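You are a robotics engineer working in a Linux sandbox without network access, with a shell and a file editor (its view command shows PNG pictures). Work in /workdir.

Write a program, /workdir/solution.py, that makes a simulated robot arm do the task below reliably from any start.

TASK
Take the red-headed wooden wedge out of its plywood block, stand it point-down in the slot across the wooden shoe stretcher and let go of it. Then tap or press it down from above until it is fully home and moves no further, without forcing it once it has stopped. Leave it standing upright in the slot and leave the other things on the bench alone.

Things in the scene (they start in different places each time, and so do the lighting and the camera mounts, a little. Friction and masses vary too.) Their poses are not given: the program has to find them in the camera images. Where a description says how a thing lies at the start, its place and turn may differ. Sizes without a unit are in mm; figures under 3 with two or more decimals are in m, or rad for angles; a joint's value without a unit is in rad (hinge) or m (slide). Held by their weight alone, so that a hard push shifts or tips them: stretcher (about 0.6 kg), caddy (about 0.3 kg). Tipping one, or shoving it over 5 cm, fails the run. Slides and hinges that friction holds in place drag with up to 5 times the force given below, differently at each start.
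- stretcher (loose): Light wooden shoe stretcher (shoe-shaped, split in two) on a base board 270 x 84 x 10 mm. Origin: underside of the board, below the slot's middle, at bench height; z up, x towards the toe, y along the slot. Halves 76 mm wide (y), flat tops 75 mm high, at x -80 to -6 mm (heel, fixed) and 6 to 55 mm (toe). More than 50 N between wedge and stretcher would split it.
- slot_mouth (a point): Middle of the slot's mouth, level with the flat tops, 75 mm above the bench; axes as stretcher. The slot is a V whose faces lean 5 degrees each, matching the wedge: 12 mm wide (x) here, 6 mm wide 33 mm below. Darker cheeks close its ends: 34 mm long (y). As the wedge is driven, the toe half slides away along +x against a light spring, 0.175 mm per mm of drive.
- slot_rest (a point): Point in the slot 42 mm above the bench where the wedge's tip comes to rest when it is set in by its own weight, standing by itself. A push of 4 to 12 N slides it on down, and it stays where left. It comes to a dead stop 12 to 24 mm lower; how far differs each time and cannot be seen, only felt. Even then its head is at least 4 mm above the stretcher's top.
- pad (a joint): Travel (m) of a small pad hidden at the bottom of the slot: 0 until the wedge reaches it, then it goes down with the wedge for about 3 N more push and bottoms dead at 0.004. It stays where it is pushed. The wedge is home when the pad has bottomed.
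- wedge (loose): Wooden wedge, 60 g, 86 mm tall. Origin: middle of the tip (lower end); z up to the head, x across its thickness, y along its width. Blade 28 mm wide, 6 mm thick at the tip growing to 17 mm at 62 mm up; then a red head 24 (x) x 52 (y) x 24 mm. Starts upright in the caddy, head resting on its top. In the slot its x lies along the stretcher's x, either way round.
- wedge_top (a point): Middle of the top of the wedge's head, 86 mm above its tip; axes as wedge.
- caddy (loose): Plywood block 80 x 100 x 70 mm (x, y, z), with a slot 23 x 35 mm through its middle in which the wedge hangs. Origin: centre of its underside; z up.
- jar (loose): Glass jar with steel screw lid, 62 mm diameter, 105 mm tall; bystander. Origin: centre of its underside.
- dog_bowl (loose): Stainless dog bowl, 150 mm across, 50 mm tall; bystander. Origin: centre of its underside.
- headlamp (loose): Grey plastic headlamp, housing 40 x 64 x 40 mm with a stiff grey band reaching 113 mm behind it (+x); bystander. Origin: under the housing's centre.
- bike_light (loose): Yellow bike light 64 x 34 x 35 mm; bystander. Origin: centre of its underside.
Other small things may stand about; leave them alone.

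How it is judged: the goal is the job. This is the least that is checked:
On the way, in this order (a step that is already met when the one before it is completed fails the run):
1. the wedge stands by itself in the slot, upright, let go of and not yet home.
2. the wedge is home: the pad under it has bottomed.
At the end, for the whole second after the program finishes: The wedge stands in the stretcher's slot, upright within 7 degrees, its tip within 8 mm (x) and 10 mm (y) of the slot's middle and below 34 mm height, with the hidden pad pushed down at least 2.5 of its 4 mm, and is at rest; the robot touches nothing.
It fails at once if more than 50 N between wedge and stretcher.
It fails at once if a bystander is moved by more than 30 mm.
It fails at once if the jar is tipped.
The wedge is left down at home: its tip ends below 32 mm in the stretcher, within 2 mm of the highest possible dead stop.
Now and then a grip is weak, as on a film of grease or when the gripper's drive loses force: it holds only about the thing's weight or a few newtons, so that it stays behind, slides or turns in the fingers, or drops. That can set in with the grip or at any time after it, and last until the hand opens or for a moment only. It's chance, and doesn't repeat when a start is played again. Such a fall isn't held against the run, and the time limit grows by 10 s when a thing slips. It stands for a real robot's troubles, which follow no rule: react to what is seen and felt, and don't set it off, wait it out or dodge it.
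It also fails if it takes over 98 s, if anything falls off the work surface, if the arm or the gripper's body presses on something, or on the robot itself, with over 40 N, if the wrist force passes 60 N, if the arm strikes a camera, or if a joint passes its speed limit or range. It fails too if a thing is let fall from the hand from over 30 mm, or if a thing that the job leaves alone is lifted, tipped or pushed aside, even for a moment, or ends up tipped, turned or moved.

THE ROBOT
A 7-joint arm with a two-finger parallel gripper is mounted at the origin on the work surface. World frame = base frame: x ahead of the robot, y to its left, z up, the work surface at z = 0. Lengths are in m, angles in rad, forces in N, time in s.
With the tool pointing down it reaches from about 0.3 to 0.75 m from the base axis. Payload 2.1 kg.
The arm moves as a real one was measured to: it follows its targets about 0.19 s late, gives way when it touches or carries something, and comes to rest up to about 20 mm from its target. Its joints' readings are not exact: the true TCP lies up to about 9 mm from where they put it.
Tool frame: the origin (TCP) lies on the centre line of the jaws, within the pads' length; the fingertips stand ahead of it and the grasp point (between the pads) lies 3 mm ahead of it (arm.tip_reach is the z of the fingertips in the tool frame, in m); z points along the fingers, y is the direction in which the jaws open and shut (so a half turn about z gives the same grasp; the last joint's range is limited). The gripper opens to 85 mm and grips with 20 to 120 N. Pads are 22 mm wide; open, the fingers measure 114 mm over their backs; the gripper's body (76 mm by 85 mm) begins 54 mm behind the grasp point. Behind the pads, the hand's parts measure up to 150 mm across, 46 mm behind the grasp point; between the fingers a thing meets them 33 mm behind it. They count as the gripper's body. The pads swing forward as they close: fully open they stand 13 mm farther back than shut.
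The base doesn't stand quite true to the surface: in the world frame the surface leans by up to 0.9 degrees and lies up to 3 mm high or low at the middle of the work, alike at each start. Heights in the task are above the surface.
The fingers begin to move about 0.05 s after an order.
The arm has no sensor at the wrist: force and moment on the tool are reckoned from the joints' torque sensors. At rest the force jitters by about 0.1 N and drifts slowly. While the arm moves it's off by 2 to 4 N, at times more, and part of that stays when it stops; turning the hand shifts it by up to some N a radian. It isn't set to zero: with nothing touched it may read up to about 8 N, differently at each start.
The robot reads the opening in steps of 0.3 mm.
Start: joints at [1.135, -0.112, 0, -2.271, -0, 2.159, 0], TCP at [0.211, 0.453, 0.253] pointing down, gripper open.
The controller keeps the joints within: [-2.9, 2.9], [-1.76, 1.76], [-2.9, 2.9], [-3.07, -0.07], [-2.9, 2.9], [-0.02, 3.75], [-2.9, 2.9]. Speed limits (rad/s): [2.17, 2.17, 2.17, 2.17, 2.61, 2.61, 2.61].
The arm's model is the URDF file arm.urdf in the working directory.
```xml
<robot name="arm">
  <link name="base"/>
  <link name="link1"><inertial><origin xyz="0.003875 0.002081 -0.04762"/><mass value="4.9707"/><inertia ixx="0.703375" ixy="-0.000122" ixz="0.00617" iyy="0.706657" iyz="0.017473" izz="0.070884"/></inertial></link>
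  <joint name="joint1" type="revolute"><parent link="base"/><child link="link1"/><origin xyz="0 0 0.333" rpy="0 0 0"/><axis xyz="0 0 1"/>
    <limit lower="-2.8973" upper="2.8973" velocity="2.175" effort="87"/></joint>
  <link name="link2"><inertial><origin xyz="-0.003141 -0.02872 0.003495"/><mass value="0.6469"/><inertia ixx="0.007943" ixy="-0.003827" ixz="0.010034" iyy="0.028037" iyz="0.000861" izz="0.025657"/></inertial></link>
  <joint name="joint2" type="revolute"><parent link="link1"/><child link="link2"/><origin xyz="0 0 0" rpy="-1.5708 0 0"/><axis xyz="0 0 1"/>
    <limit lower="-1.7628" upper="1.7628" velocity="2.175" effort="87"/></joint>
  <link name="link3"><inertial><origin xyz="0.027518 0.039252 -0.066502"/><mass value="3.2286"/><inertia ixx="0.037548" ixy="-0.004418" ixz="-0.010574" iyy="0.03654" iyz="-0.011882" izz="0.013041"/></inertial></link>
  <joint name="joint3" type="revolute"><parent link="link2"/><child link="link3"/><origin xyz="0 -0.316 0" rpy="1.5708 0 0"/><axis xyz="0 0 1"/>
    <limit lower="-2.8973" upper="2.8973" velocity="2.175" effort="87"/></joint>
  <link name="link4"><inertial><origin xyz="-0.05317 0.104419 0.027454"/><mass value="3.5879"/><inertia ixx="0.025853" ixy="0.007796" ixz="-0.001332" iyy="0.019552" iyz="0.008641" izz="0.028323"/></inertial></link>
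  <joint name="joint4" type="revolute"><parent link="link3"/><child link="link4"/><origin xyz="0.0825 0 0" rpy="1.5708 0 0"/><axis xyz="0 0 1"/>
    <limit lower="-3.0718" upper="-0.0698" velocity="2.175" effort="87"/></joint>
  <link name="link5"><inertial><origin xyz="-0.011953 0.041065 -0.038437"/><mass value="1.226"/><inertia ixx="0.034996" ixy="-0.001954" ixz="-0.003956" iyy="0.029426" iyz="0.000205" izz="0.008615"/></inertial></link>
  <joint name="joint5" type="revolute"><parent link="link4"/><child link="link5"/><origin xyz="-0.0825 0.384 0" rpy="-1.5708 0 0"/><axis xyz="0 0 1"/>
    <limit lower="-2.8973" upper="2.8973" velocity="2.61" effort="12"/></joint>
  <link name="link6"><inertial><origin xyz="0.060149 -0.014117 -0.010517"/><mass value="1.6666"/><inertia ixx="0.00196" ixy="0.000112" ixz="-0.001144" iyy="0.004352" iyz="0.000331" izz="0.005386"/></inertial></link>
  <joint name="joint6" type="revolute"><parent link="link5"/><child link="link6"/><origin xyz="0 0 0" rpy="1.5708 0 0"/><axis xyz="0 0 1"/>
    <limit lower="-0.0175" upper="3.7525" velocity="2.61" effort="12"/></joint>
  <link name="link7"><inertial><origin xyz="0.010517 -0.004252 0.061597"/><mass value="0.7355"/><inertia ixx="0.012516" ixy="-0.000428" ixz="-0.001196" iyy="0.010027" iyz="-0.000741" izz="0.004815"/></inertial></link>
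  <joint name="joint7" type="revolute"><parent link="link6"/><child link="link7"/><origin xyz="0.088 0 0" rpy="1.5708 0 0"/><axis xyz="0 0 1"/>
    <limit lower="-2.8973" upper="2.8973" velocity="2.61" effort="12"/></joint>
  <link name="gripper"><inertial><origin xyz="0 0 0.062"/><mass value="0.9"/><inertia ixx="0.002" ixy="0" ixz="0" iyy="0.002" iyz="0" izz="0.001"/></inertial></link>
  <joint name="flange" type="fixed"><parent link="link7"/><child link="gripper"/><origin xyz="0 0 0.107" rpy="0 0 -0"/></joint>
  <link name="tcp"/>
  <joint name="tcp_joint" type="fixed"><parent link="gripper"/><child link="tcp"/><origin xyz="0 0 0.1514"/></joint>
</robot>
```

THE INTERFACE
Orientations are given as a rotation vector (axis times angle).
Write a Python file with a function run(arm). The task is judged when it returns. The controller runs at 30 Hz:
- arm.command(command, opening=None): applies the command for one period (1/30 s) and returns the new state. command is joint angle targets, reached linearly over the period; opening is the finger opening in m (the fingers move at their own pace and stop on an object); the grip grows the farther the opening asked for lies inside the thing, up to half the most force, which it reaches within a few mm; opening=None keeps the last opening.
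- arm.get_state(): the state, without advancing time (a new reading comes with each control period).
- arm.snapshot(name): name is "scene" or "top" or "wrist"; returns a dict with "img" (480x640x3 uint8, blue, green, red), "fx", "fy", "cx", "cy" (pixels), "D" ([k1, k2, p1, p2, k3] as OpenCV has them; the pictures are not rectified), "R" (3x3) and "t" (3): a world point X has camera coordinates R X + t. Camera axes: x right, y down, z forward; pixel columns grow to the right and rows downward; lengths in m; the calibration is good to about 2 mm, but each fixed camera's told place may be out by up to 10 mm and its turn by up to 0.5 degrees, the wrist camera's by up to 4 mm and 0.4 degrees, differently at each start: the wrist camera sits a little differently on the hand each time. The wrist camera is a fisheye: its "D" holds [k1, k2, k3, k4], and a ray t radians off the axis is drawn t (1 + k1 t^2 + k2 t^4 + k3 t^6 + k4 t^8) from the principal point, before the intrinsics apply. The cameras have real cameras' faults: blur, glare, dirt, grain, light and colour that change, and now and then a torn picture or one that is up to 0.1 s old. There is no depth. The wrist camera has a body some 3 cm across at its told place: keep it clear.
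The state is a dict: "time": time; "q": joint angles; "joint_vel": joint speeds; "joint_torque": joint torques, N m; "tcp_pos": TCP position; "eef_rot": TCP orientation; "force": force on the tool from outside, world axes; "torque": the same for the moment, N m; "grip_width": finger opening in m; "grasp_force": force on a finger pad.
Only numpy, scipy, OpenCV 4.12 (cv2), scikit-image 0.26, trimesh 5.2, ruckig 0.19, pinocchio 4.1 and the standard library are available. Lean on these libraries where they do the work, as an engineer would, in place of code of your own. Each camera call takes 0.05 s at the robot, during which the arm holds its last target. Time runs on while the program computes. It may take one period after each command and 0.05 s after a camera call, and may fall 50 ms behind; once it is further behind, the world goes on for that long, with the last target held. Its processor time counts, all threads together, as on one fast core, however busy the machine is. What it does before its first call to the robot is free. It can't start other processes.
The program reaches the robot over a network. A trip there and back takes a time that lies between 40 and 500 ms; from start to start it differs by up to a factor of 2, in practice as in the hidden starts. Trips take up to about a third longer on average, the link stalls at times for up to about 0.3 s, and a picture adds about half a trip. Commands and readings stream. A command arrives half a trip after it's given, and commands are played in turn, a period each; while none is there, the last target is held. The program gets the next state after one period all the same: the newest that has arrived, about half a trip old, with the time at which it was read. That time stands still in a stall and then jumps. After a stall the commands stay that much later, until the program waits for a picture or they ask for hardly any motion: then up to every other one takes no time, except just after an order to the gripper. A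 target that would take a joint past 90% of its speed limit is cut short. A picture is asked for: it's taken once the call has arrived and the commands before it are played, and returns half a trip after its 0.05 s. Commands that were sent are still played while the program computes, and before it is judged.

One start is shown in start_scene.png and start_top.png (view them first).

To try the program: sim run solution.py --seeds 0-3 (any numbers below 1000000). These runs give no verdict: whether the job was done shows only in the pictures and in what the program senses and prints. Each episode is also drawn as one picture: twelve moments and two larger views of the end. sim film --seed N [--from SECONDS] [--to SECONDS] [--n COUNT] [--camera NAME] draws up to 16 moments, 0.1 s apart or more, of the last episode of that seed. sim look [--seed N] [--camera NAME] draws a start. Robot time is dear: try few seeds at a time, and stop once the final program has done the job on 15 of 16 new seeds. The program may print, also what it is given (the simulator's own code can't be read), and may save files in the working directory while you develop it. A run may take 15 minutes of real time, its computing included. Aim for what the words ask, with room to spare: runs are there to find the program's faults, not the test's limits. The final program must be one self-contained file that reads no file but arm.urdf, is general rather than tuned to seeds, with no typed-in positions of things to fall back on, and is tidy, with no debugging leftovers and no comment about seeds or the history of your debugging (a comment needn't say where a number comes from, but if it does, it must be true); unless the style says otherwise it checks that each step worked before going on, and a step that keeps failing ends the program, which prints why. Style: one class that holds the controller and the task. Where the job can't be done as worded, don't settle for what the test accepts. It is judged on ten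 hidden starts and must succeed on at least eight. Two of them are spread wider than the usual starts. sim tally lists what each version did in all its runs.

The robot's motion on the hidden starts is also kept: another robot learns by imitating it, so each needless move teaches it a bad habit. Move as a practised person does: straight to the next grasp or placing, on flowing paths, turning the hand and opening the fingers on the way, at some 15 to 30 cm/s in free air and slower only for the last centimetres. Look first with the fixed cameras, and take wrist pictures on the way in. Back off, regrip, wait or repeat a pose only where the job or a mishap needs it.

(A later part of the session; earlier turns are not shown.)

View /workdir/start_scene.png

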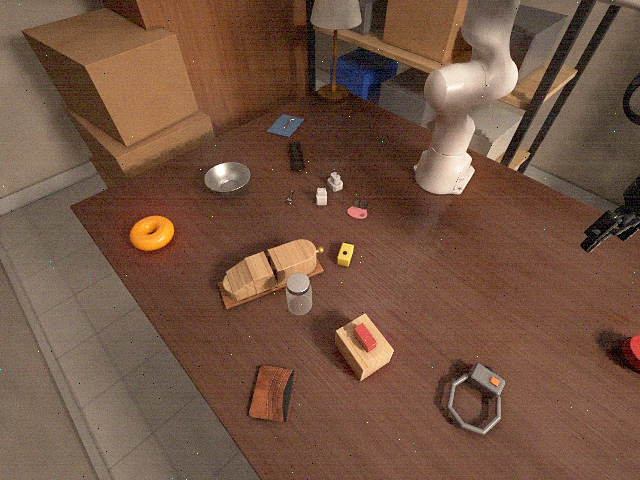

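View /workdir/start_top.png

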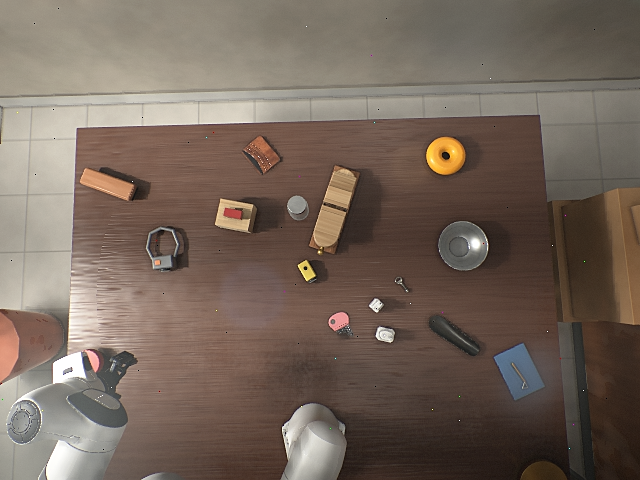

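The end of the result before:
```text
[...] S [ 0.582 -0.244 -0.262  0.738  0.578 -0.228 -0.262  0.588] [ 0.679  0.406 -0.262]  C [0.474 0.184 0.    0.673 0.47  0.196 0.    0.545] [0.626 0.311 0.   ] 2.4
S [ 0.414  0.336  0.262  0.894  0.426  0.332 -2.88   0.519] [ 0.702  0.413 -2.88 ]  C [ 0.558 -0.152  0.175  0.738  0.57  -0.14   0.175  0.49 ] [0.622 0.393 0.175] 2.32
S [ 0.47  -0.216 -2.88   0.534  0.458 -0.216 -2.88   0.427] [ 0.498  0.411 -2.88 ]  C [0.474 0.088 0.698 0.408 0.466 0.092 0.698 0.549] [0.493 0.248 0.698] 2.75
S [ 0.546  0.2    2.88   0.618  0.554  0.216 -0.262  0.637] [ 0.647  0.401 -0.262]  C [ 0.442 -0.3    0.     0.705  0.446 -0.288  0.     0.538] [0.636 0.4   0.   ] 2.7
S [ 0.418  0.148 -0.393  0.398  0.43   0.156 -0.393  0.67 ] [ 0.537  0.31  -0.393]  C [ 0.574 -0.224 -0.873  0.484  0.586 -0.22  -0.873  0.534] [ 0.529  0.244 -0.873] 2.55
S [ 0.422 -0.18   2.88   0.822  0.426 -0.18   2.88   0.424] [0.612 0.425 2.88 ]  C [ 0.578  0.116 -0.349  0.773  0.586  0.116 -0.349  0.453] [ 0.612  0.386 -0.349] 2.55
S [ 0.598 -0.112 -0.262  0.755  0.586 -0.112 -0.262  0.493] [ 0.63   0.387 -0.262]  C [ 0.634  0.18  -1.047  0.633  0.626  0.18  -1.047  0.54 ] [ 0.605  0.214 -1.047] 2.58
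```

```bash
cd /workdir; cat > base.txt <<'E'
import pinocchio as pin, pickle, time
from scipy.spatial.transform import Rotation as Ro
np.set_printoptions(precision=4,suppress=True,linewidth=200)
M=pin.buildModelFromUrdf('arm.urdf'); DT=M.createData(); F=M.getFrameId('tcp')
def fk(q):
    pin.framesForwardKinematics(M,DT,q); return DT.oMf[F].translation.copy(),DT.oMf[F].rotation.copy()
def down(y): return Ro.from_euler('xz',[np.pi,y]).as_matrix()
def ik(p,R,q):
    q=q.copy()
    for _ in range(20):
        p0,R0=fk(q); e=np.r_[p-p0,pin.log3(R@R0.T)]
        if np.linalg.norm(e)<1e-5: break
        J=pin.computeFrameJacobian(M,DT,q,F,pin.LOCAL_WORLD_ALIGNED)[:,[0,1,3,4,5,6]]
        q[[0,1,3,4,5,6]]+=np.linalg.solve(J.T@J+1e-6*np.eye(6),J.T@e)
    return q
class P:
    def __init__(s,arm):
        s.arm=arm; s.s=arm.get_state(); s.q=s.s['q'].copy(); s.p,R=fk(s.q); s.yaw=np.arctan2(R[1,0],R[0,0]); s.log=[]; s.pics=[]; s.b=np.zeros(7); s.op=.085
    def cmd(s):
        s.s=s.arm.command(s.q+s.b,s.op); s.log.append(dict(s.s,qd=s.q.copy(),b=s.b.copy(),pd=s.p.copy()))
    def move(s,p,yaw,T):
        p0,y0=s.p.copy(),s.yaw; n=int(T*30)
        for i in range(1,n+1):
            u=i/n; u=u**3*(10-15*u+6*u*u); s.p=p0+(np.array(p)-p0)*u; s.yaw=y0+(yaw-y0)*u
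            s.q=ik(s.p,down(s.yaw),s.q); s.cmd()
    def hold(s,T,k=0):
        for i in range(int(T*30)):
            s.b+=k/30*(s.q-s.s['q']); s.cmd()
        print('t %.2f'%s.s['time'],'err mm',(s.s['tcp_pos']-s.p)*1e3,'dq',s.s['q']-s.q,'F',s.s['force'])
    def snap(s,n='wrist'):
        c=s.arm.snapshot(n); c['state']=s.arm.get_state(); c['name']=n; s.pics.append(c); return c
    def save(s,**k): pickle.dump(dict(log=s.log,pics=s.pics,**k),open('data/p_%d.pkl'%(time.time()*1000),'wb'))
E
(sed '/^if __name__/,$d' coarse.py; cat base.txt; cat <<'E'
def run(arm):
    r=P(arm); S,C=find([r.snap('top'),r.snap('scene')]); S=S[0].mean(0) if abs(S[0][0,2]-S[0][1,2])<1 else S[0][0]; C=C[0].mean(0)
    S[2]=(S[2]+np.pi/2)%np.pi-np.pi/2
    r.move([C[0],C[1],.2],C[2]+np.pi/2,2.2); r.hold(1); r.snap(); r.hold(1.5,1.5)
    r.move([C[0],C[1],.14],C[2]+np.pi/2,1); r.hold(1); r.snap()
    r.move([C[0],C[1],.21],C[2]+np.pi/2,1)
    r.move([S[0],S[1],.21],S[2]+np.pi/2,2); r.hold(1); r.snap(); r.hold(1.5,1.5)
    r.move([S[0],S[1],.165],S[2]+np.pi/2,1); r.hold(1); r.snap()
    for d in ([.003,0,0],[0,.003,0],[0,0,-.003],[-.003,0,0]):
        r.move(r.p+d,r.yaw,.2); r.hold(.9)
    r.op=.024
    r.move([S[0],S[1],.125],S[2]+np.pi/2,1); r.hold(1); r.snap()
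    r.save(S=S,C=C)
E
) > probe1.py; sim run probe1.py --seeds 5-6
```

```text
seed 5: ran (26.08 s, 0.45 s of it while the program computed)
  peaks (forces smoothed over 0.04 s; joint_speed as a share of its limit): {'wrist_N': 1.27, 'joint_speed': 0.43}
  printed:
    t 4.58 err mm [-4.4727 -1.077  -3.8675] dq [ 0.0077 -0.005  -0.0055 -0.0171  0.      0.0083  0.0154] F [ 0.0892 -3.8098  0.2127]
    t 6.64 err mm [1.895  0.6456 0.8412] dq [ 0.005  -0.0006 -0.0055 -0.0006  0.      0.0083 -0.0031] F [ 0.4383 -3.5287 -1.4135]
    t 8.63 err mm [4.7062 1.0886 0.0506] dq [ 0.0018  0.0241 -0.0038  0.0429  0.     -0.0411 -0.005 ] F [ 0.5732 -2.0146  1.137 ]
    t 13.14 err mm [ 5.0216 -3.6717  2.0729] dq [-0.0023  0.0382 -0.0016  0.0519  0.     -0.0485 -0.0065] F [-0.4982 -2.7525  0.3712]
    t 15.18 err mm [-1.3727 -0.041  -0.96  ] dq [-0.0023 -0.0058  0.0011 -0.0098 -0.      0.0093 -0.0065] F [ 0.0368 -3.0042 -0.6113]
    t 17.18 err mm [-6.6985  2.0626  4.5785] dq [-0.0023 -0.0415  0.0012 -0.0335  0.      0.0102 -0.0065] F [-1.1509 -3.9186  2.1268]
    t 18.82 err mm [-8.9636  2.2994  4.804 ] dq [-0.0048 -0.0498  0.0025 -0.0422  0.      0.0129 -0.0091] F [-0.6609 -3.0528  0.8925]
    t 19.89 err mm [-8.5058  0.4966  4.8002] dq [-0.0115 -0.0467  0.0061 -0.0389  0.      0.0127 -0.0158] F [ 1.3108 -4.3775  1.2269]
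    t 21.02 err mm [-8.0956  0.3322  5.7893] dq [-0.0116 -0.0472  0.0061 -0.0364 -0.      0.0092 -0.0157] F [-0.1337 -4.4325  1.4015]
    t 22.10 err mm [-5.6644  0.5544  5.2807] dq [-0.009  -0.0389  0.0061 -0.0289 -0.      0.0087 -0.0132] F [ 0.6428 -3.6205  0.4338]
    t 24.10 err mm [-5.6823  3.6778  5.9423] dq [-0.0023 -0.0427  0.0061 -0.0339  0.      0.01   -0.0065] F [-0.3312 -4.3875  0.0505]
seed 6: ran (25.92 s, 0.49 s of it while the program computed)
  peaks (forces smoothed over 0.04 s; joint_speed as a share of its limit): {'wrist_N': 1.8, 'joint_speed': 0.76}
  printed:
    t 4.52 err mm [-1.0997  0.6851 -6.7251] dq [ 0.0144  0.0008 -0.0136 -0.0197 -0.      0.0281  0.0135] F [-2.4109  2.4361 -0.3755]
    t 6.51 err mm [ 0.4781 -0.2759  1.3519] dq [-0.002   0.0009  0.0019  0.0054  0.     -0.0064 -0.0026] F [-3.7025  3.7331 -1.2319]
    t 8.51 err mm [ 0.2003 -0.2587  4.1511] dq [-0.0049  0.0134  0.0044  0.0418  0.     -0.064  -0.0042] F [-3.2853  3.5574  1.8986]
    t 13.01 err mm [-4.3603 -3.9506  5.8835] dq [-0.0316 -0.0091  0.0297  0.0121  0.     -0.0469 -0.0413] F [-2.121   2.7043 -0.1541]
    t 14.98 err mm [3.5878 2.051  0.0774] dq [ 0.0031  0.0102 -0.0034  0.0121 -0.      0.0002  0.0074] F [-2.6041  3.4093  1.7738]
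    t 16.97 err mm [ 3.9234  3.0622 -2.2762] dq [ 0.0101  0.0153 -0.0088  0.012   0.      0.0069  0.0121] F [-1.1469  2.9998  0.5616]
    t 18.66 err mm [ 1.7557  2.2831 -2.1714] dq [ 0.013   0.0086 -0.0108  0.0032  0.      0.0101  0.0151] F [-2.4664  3.8892  2.004 ]
    t 19.74 err mm [ 0.8908  1.0514 -2.1288] dq [ 0.0118  0.0045 -0.0108 -0.0022  0.      0.0121  0.0114] F [-1.4114  2.5745  1.5909]
    t 20.87 err mm [ 1.3247  1.3365 -1.5775] dq [ 0.0118  0.0049 -0.0107 -0.      0.      0.0103  0.0114] F [-2.0946  2.2336  1.5941]
    t 21.95 err mm [ 3.5538  2.6126 -1.5734] dq [ 0.0117  0.0116 -0.0108  0.0088  0.      0.0083  0.0112] F [-1.3557  2.9672  1.4115]
    t 23.97 err mm [ 3.2591  3.8312 -2.1149] dq [ 0.0168  0.0144 -0.0131  0.012   0.      0.0064  0.0162] F [-2.923   3.2378  2.1156]
seed 5 drawn, picture: /workdir/pics/film_16_5.png
seed 6 drawn, picture: /workdir/pics/film_16_6.png
2 run
```

```bash
cd /workdir; cat > v3.py <<'E'
import pickle,glob,cv2,numpy as np
def grid(ims,n):
    while len(ims)%n: ims.append(ims[0]*0)
    return np.vstack([np.hstack(ims[i:i+n]) for i in range(0,len(ims),n)])
Ps=[pickle.load(open(f,'rb')) for f in sorted(glob.glob('data/p_*.pkl'))]
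if __name__=='__main__':
    cv2.imwrite('a.png',grid([c['img'] for p in Ps[-2:] for c in p['pics'][2:]],3))
E
python v3.py; python -c "import matplotlib; print(matplotlib.__version__)"
```

View /workdir/a.png

```text
Traceback (most recent call last):
  File "<string>", line 1, in <module>
    import matplotlib; print(matplotlib.__version__)
    ^^^^^^^^^^^^^^^^^
ModuleNotFoundError: No module named 'matplotlib'
```

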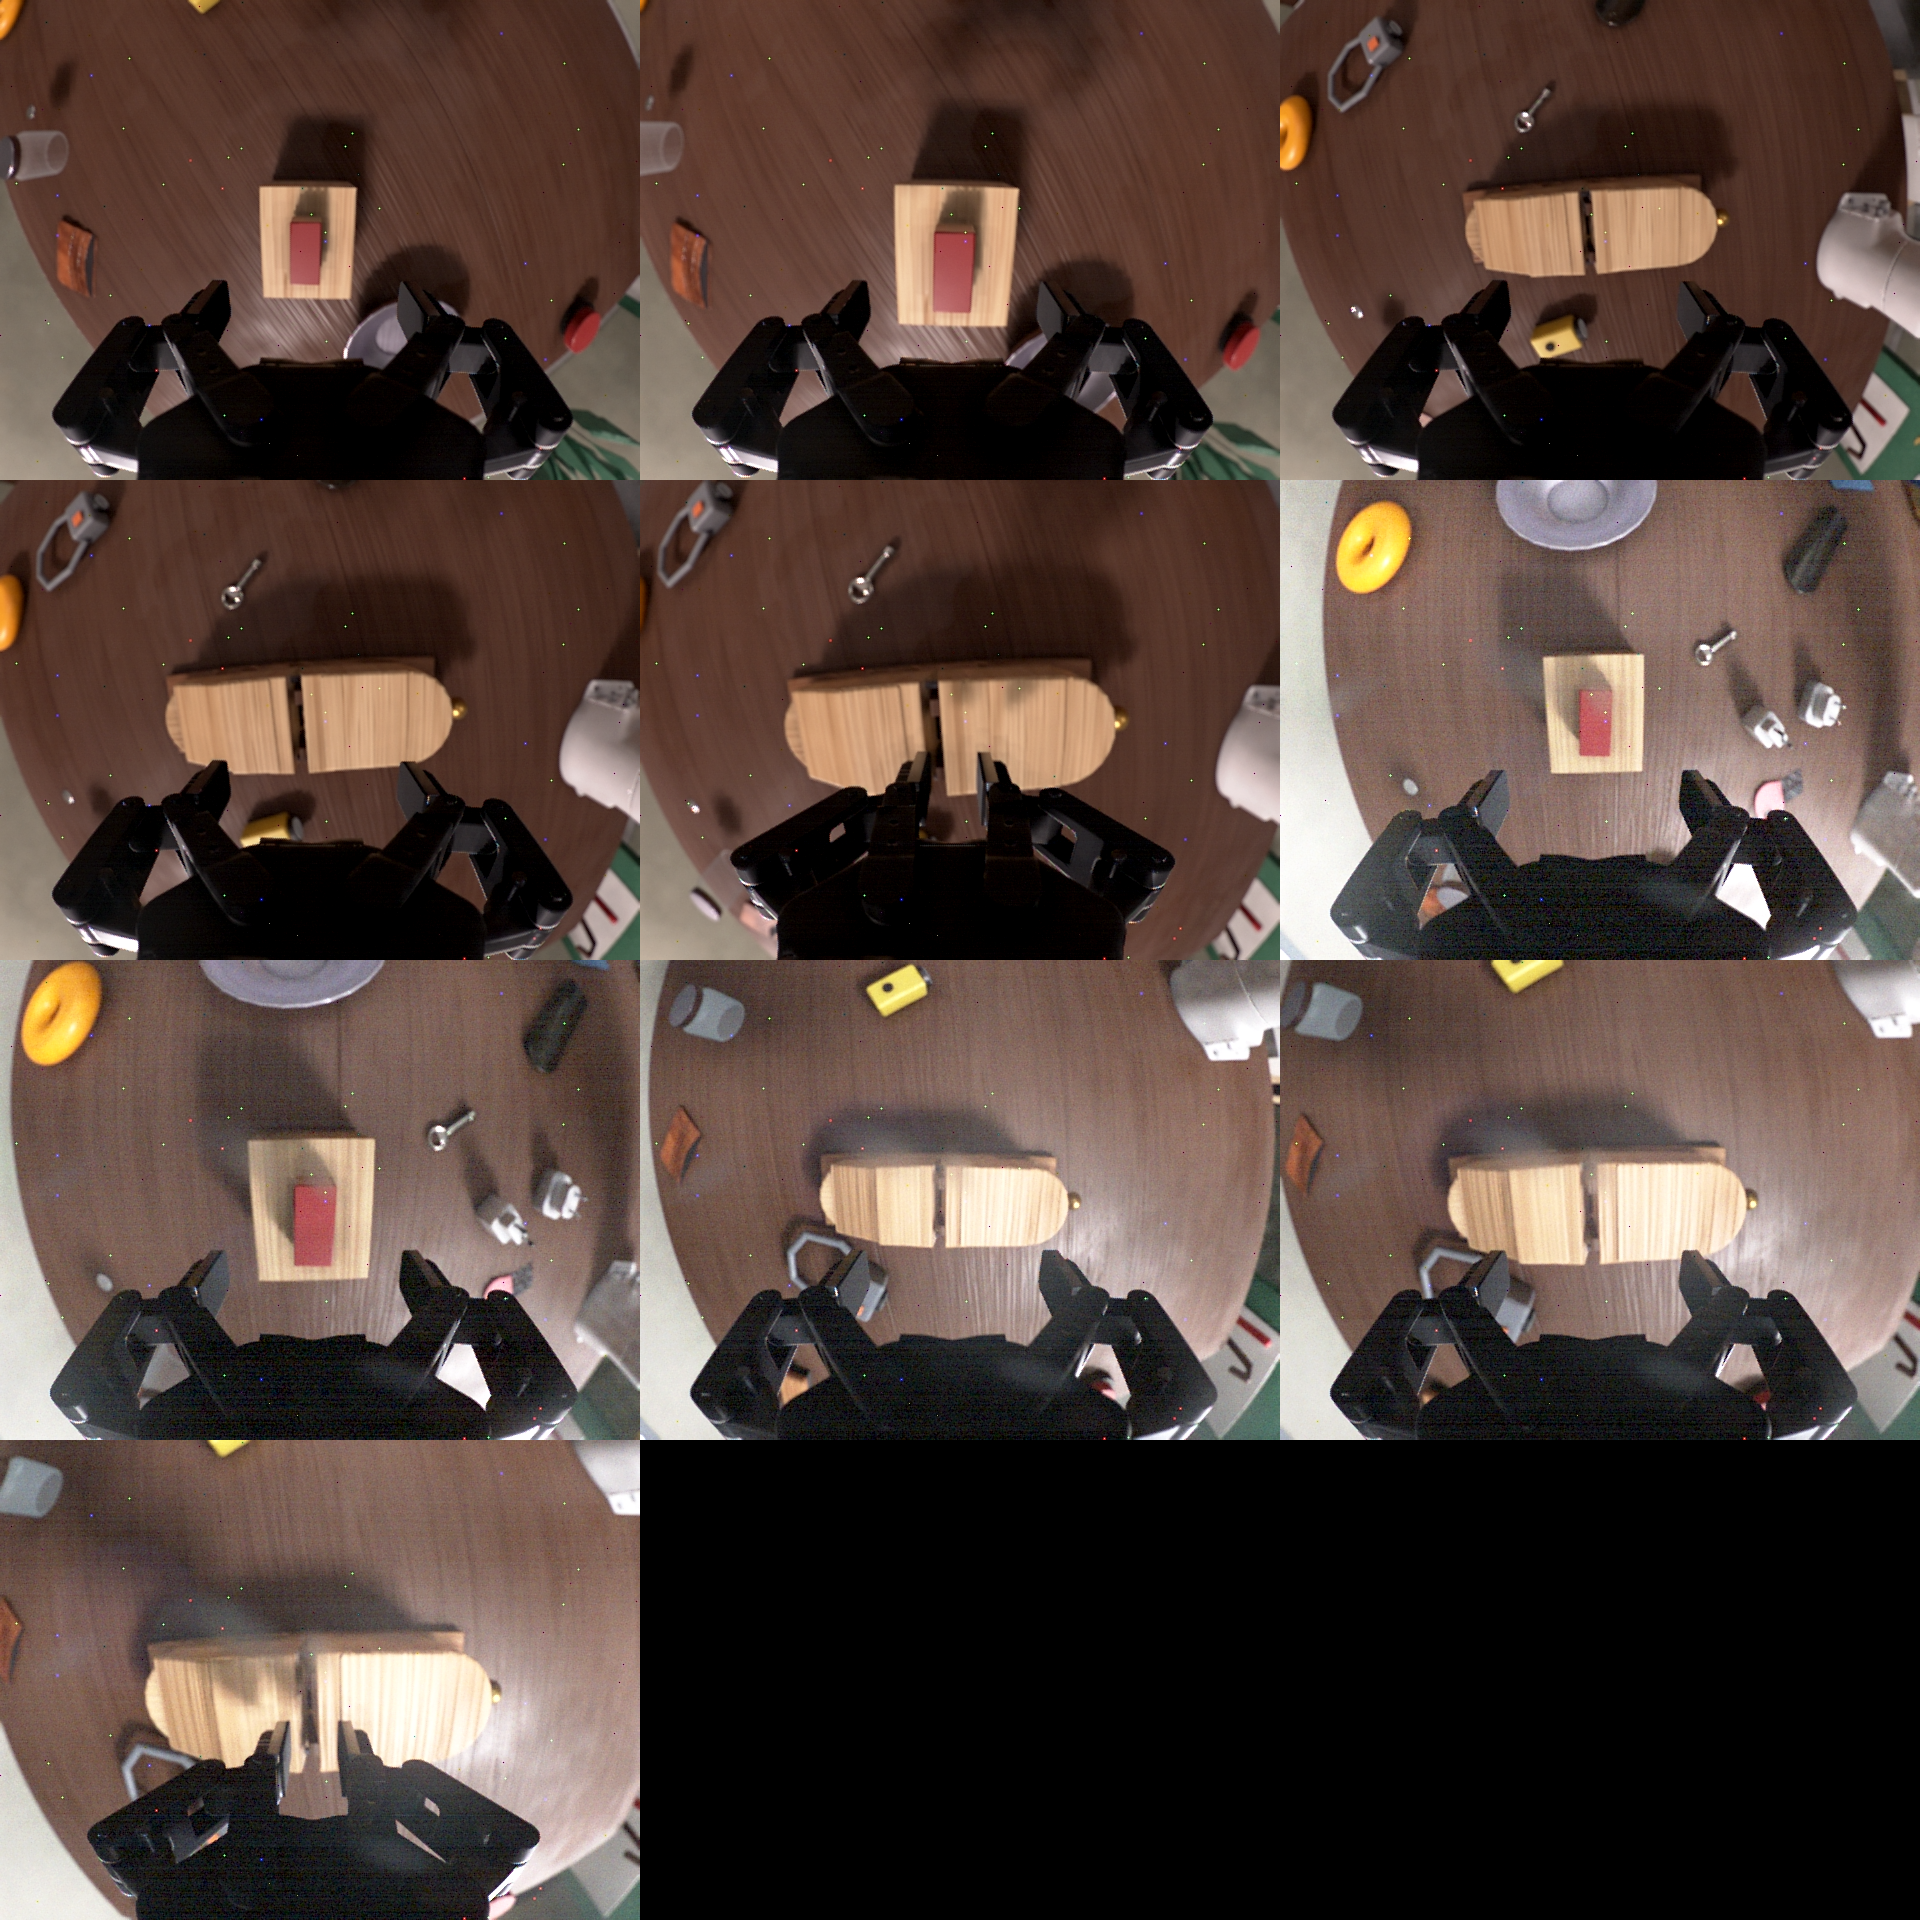

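```bash
cd /workdir; cat > plot.py <<'E'
import numpy as np,cv2
COL=[(0,0,220),(0,150,0),(220,0,0),(0,150,200),(200,0,200),(150,150,0),(0,0,0)]
def plot(panels,fn='a.png',W=1700,H=230):
    out=[]
    for name,t,Y in panels:
        Y=np.array(Y,float).reshape(len(t),-1); t=np.array(t); im=np.full((H,W,3),255,np.uint8)
        lo,hi=np.nanmin(Y),np.nanmax(Y)+1e-9; X=lambda v:60+(v-t[0])/(t[-1]-t[0])*(W-70); Z=lambda v:H-15-(v-lo)/(hi-lo)*(H-30)
        st=10**np.floor(np.log10((hi-lo)/3)); st*= 1 if (hi-lo)/st<8 else 2 if (hi-lo)/st<16 else 5
        for v in np.arange(np.ceil(lo/st)*st,hi,st):
            cv2.line(im,(60,int(Z(v))),(W,int(Z(v))),(220,)*3); cv2.putText(im,'%.4g'%round(v,6),(2,int(Z(v))+4),0,.4,(0,0,0))
        for v in range(int(t[0])+1,int(t[-1])+1):
            cv2.line(im,(int(X(v)),0),(int(X(v)),H),(220,)*3); cv2.putText(im,str(v),(int(X(v)),H-3),0,.4,(0,0,0))
        for k in range(Y.shape[1]): cv2.polylines(im,[np.int32(np.c_[X(t),Z(Y[:,k])]*16)],False,COL[k%7],1,cv2.LINE_AA,4)
        cv2.putText(im,name,(70,14),0,.5,(0,0,0)); out.append(im)
    cv2.imwrite(fn,np.vstack(out))
E
cat > v4.py <<'E'
from v3 import *; from plot import plot
L=Ps[-2]['log']; g=lambda k:np.array([l[k] for l in L]); t=g('time')
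pan=[('j%d'%(j+1),t,np.c_[(g('qd')+g('b'))[:,j],g('q')[:,j]]) for j in (0,1,3,5)]
plot(pan+[('vel',t,np.clip(g('joint_vel'),-.1,.1)),('err',t,np.clip(g('tcp_pos')-g('pd'),-.02,.02)*1e3),('F',t,g('force')),('dt',t,np.clip(np.gradient(t),0,.1))])
print(t[:40])
E
python v4.py
```

View /workdir/a.png

```text
[1.475  1.4917 1.525  1.5667 1.6    1.625  1.6333 1.6667 1.7167 1.75
 1.7667 1.7833 1.8167 1.8917 1.9167 1.95   1.9833 1.9833 2.0417 2.0917
 2.125  2.1583 2.1917 2.2333 2.2667 2.2667 2.3    2.3583 2.3917 2.4083
 2.4333 2.4667 2.5417 2.575  2.6083 2.625  2.6583 2.6917 2.7167 2.75  ]
```

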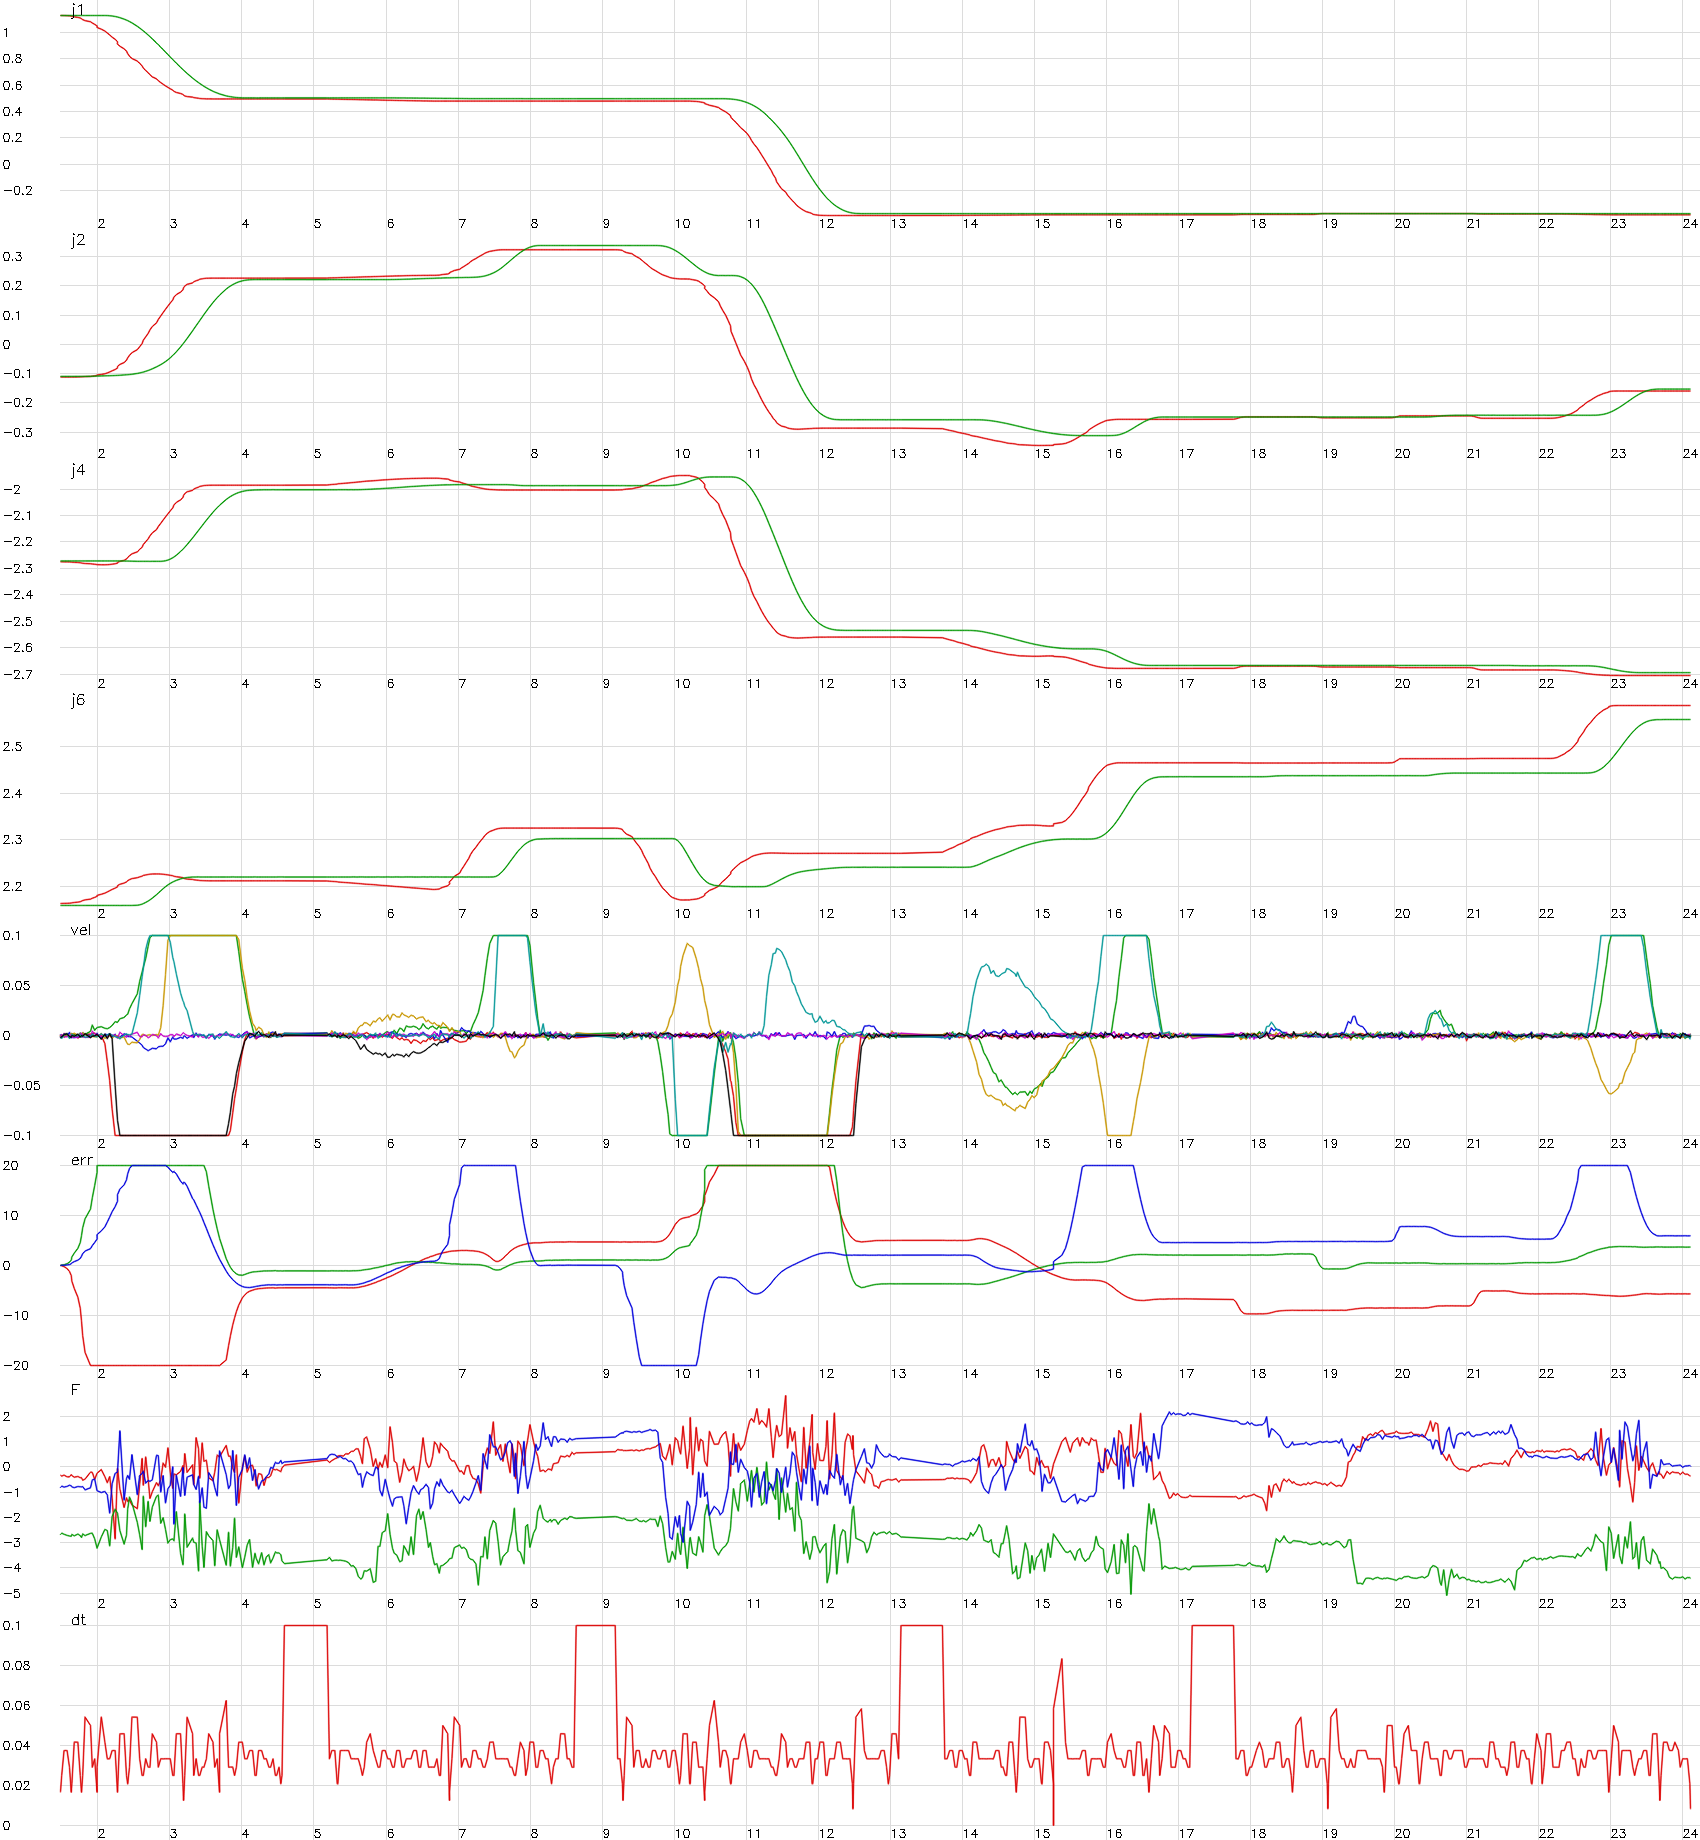

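```bash
cd /workdir; (echo "import numpy as np"; cat base.txt; cat <<'E'
def run(arm):
    r=P(arm); r.move([.42+.16*np.random.rand(),.1,.3],1.5,2); q0=r.q.copy()
    w=np.array([.9,1.25,.7,1.05,1.4,.8,1.15]); A=np.array([.07,.06,.08,.08,.1,.1,.1])
    for i in range(600):
        t=i/30; r.q=q0+A*min(t/1,1)*(np.sin(w*t+np.arange(7))+.25*np.sin(2.7*w[::-1]*t)); r.cmd()
    r.save()
E
) > probe2.py; sim run probe2.py --seeds 20-22 | head -20
cat > sysid.py <<'E'
from v3 import *
import pinocchio as pin
from scipy.optimize import least_squares
from scipy.signal import savgol_filter
np.set_printoptions(precision=3,suppress=True,linewidth=200)
M=pin.buildModelFromUrdf('arm.urdf'); DT=M.createData()
for p in Ps[2:5]:
    L=p['log']; g=lambda k:np.array([l[k] for l in L]); t=g('time'); n=len(t)
    tc=np.arange(n)/30; off=np.median(t-tc); tc+=off
    tu,iu=np.unique(t,return_index=True)
    from scipy.interpolate import interp1d
    q=interp1d(tu,g('q')[iu],axis=0,fill_value='extrapolate')(tc)
    v=savgol_filter(q,9,3,deriv=1,delta=1/30,axis=0); a=savgol_filter(q,9,3,deriv=2,delta=1/30,axis=0)
    qd=interp1d(tc,g('qd'),axis=0,fill_value='extrapolate')
    J=np.array([pin.computeFrameJacobian(M,DT,x,M.getFrameId('gripper'),pin.LOCAL_WORLD_ALIGNED).copy() for x in q])
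    Ma=np.array([pin.rnea(M,DT,x,y,z).copy()-pin.rnea(M,DT,x,0*y,0*z) for x,y,z in zip(q,v,a)])
    JP=np.einsum('nij,nik->njk',J[:,:3],J[:,:3]);JR=np.einsum('nij,nik->njk',J[:,3:],J[:,3:])
    m=(abs(v)>.015); m[:80]=False; m[-10:]=False
    def res(x):
        e=qd(tc-x[0])-q
        K=np.diag([40,30,50,25,35,25,10])+x[1]*JP+x[2]*JR
        Dm=np.diag(x[3:10])+x[10]*JP+x[11]*JR
        return (np.einsum('njk,nk->nj',K,e)-np.einsum('njk,nk->nj',Dm,v)-Ma*x[26]-x[12:19]*np.sign(v)-x[19:26])[m]
    r=least_squares(res,np.r_[.4,750,15,4,6,5,5,3,2,1,37,2,np.ones(7)*.5,np.zeros(7),1],loss='soft_l1',f_scale=.1,x_scale='jac'); x=r.x
    print('delay,kx,kr',x[:3],'kd',x[3:12],'M',x[26],'\n fr',x[12:19],'\n b',x[19:26],np.std(r.fun),np.median(abs(r.fun)))
E
python sysid.py
```

```text
seed 20: ran (23.57 s)
  peaks (forces smoothed over 0.04 s; joint_speed as a share of its limit): {'wrist_N': 1.3, 'joint_speed': 0.49}
seed 21: ran (23.57 s)
  peaks (forces smoothed over 0.04 s; joint_speed as a share of its limit): {'wrist_N': 1.33, 'joint_speed': 0.49}
seed 22: ran (23.67 s)
  peaks (forces smoothed over 0.04 s; joint_speed as a share of its limit): {'wrist_N': 1.49, 'joint_speed': 0.5}
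seed 20 drawn, picture: /workdir/pics/film_19_20.png
seed 21 drawn, picture: /workdir/pics/film_19_21.png
seed 22 drawn, picture: /workdir/pics/film_19_22.png
3 run
delay,kx,kr [  0.537 167.281   6.829] kd [6.692 5.04  5.768 6.018 3.403 2.198 0.991 5.021 0.591] M 0.5695823356557963 
 fr [0.53  0.768 0.606 0.643 0.596 0.667 0.333] 
 b [-0.065 -0.838  0.073  0.328 -0.147  0.106  0.076] 0.11523059417575067 0.05310357252016229
delay,kx,kr [  0.577 -46.138  -2.506] kd [  6.42    4.466   5.306   4.935   3.158   1.235   1.09  -12.528  -0.627] M 0.11134809632180472 
 fr [0.304 0.527 0.328 0.418 0.413 0.494 0.168] 
 b [-0.05  -0.221  0.089 -0.257 -0.171 -0.042  0.049] 0.19595969061314997 0.09816986708983287
delay,kx,kr [  0.468 347.014  12.278] kd [ 5.098  6.299  5.207  5.044  3.141  1.936  1.012 28.014  1.433] M 0.9670037018920979 
 fr [0.731 0.967 0.721 0.954 0.701 0.822 0.418] 
 b [-0.077 -1.306  0.082  0.753 -0.147  0.197  0.09 ] 0.044579680309287224 0.02138170627486434
```

```bash
cd /workdir; cat > sysid2.py <<'E'
from v3 import *
import pinocchio as pin,sys
from scipy.optimize import least_squares
from scipy.signal import savgol_filter
from scipy.interpolate import interp1d
from plot import plot
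np.set_printoptions(precision=3,suppress=True,linewidth=200)
M=pin.buildModelFromUrdf('arm.urdf'); DT=M.createData(); pan=[]
for p in Ps[2:5]:
    L=p['log']; g=lambda k:np.array([l[k] for l in L]); t=g('time'); n=len(t)
    tc=np.arange(n)/30; off=np.median(t-tc); tc+=off
    tu,iu=np.unique(t,return_index=True)
    q=interp1d(tu,g('q')[iu],axis=0,fill_value='extrapolate')(tc)
    v=savgol_filter(q,9,3,deriv=1,delta=1/30,axis=0); a=savgol_filter(q,9,3,deriv=2,delta=1/30,axis=0)
    qd=interp1d(tc,g('qd'),axis=0,fill_value='extrapolate')
    J=np.array([pin.computeFrameJacobian(M,DT,x,M.getFrameId('gripper'),pin.LOCAL_WORLD_ALIGNED).copy() for x in q])
    Ma=np.array([pin.rnea(M,DT,x,y,z).copy()-pin.rnea(M,DT,x,0*y,0*z) for x,y,z in zip(q,v,a)])
    JP=np.einsum('nij,nik->njk',J[:,:3],J[:,:3]);JR=np.einsum('nij,nik->njk',J[:,3:],J[:,3:])
    m=(abs(v)>.015); m[:80]=False; m[-10:]=False
    kn=np.linspace(tc[80],tc[-1],30)
    def tau(x):
        e=qd(tc-np.interp(tc,kn,x[23:]))-q
        K=np.diag([40,30,50,25,35,25,10])+x[0]*JP+x[1]*JR
        Dm=np.diag(np.array([4,6,5,5,3,2,1])+x[2:9])+37*JP+2*JR
        return np.einsum('njk,nk->nj',K,e)-np.einsum('njk,nk->nj',Dm,v)-Ma
    res=lambda x:np.r_[(tau(x)-x[9:16]*np.sign(v)-x[16:23])[m],x[2:9]*.3]
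    r=least_squares(res,np.r_[400,15,np.zeros(7),np.ones(7)*.5,np.zeros(7),np.ones(30)*.45],loss='soft_l1',f_scale=.05,x_scale='jac'); x=r.x
    print('kx,kr',x[:2],'visc',x[2:9],'\n fr',x[9:16],'\n b',x[16:23],'\n delay',x[23:],np.std(r.fun),np.median(abs(r.fun)), q.mean(0))
    pan+=[('tau',tc[80:],tau(x)[80:,[0,2,4,6]]),('tau',tc[80:],tau(x)[80:,[1,3,5]])]
plot(pan)
E
python sysid2.py
```

View /workdir/a.png

```text
kx,kr [403.389  15.435] visc [ 0.193  0.078 -0.142 -0.086  0.132 -0.252 -0.11 ] 
 fr [0.775 1.053 0.729 1.035 0.739 0.877 0.466] 
 b [-0.092 -1.485  0.074  0.892 -0.148  0.246  0.1  ] 
 delay [0.477 0.476 0.502 0.495 0.497 0.503 0.501 0.483 0.525 0.534 0.53  0.52  0.536 0.529 0.532 0.531 0.532 0.53  0.528 0.528 0.534 0.537 0.534 0.525 0.532 0.534 0.535 0.525 0.531 0.533] 0.05504674562568777 0.02342747153707392 [ 0.287 -0.242 -0.001 -2.303  0.001  2.055 -1.191]
kx,kr [382.781  14.992] visc [ 0.449  0.267 -0.178 -0.169  0.309  0.069 -0.058] 
 fr [0.74  1.154 0.714 1.012 0.736 0.855 0.462] 
 b [-0.078 -1.817  0.024  0.871 -0.15   0.249  0.099] 
 delay [0.317 0.323 0.321 0.304 0.52  0.552 0.542 0.538 0.54  0.543 0.541 0.531 0.546 0.543 0.541 0.544 0.543 0.541 0.541 0.541 0.543 0.548 0.544 0.538 0.542 0.544 0.545 0.536 0.546 0.537] 0.1473343647254079 0.02431880742448693 [ 0.24   0.057 -0.001 -1.962  0.002  2.014 -1.239]
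kx,kr [406.332  15.638] visc [ 0.239  0.098 -0.069 -0.173  0.09  -0.273 -0.106] 
 fr [0.774 1.053 0.724 1.04  0.743 0.879 0.469] 
 b [-0.089 -1.487  0.08   0.907 -0.147  0.25   0.101] 
 delay [0.47  0.469 0.469 0.463 0.465 0.472 0.466 0.459 0.464 0.468 0.463 0.455 0.469 0.464 0.466 0.467 0.466 0.464 0.463 0.464 0.468 0.472 0.467 0.459 0.467 0.469 0.468 0.459 0.467 0.465] 0.051165966479615466 0.023085391065827778 [ 0.282 -0.247 -0.001 -2.309  0.001  2.055 -1.197]
```

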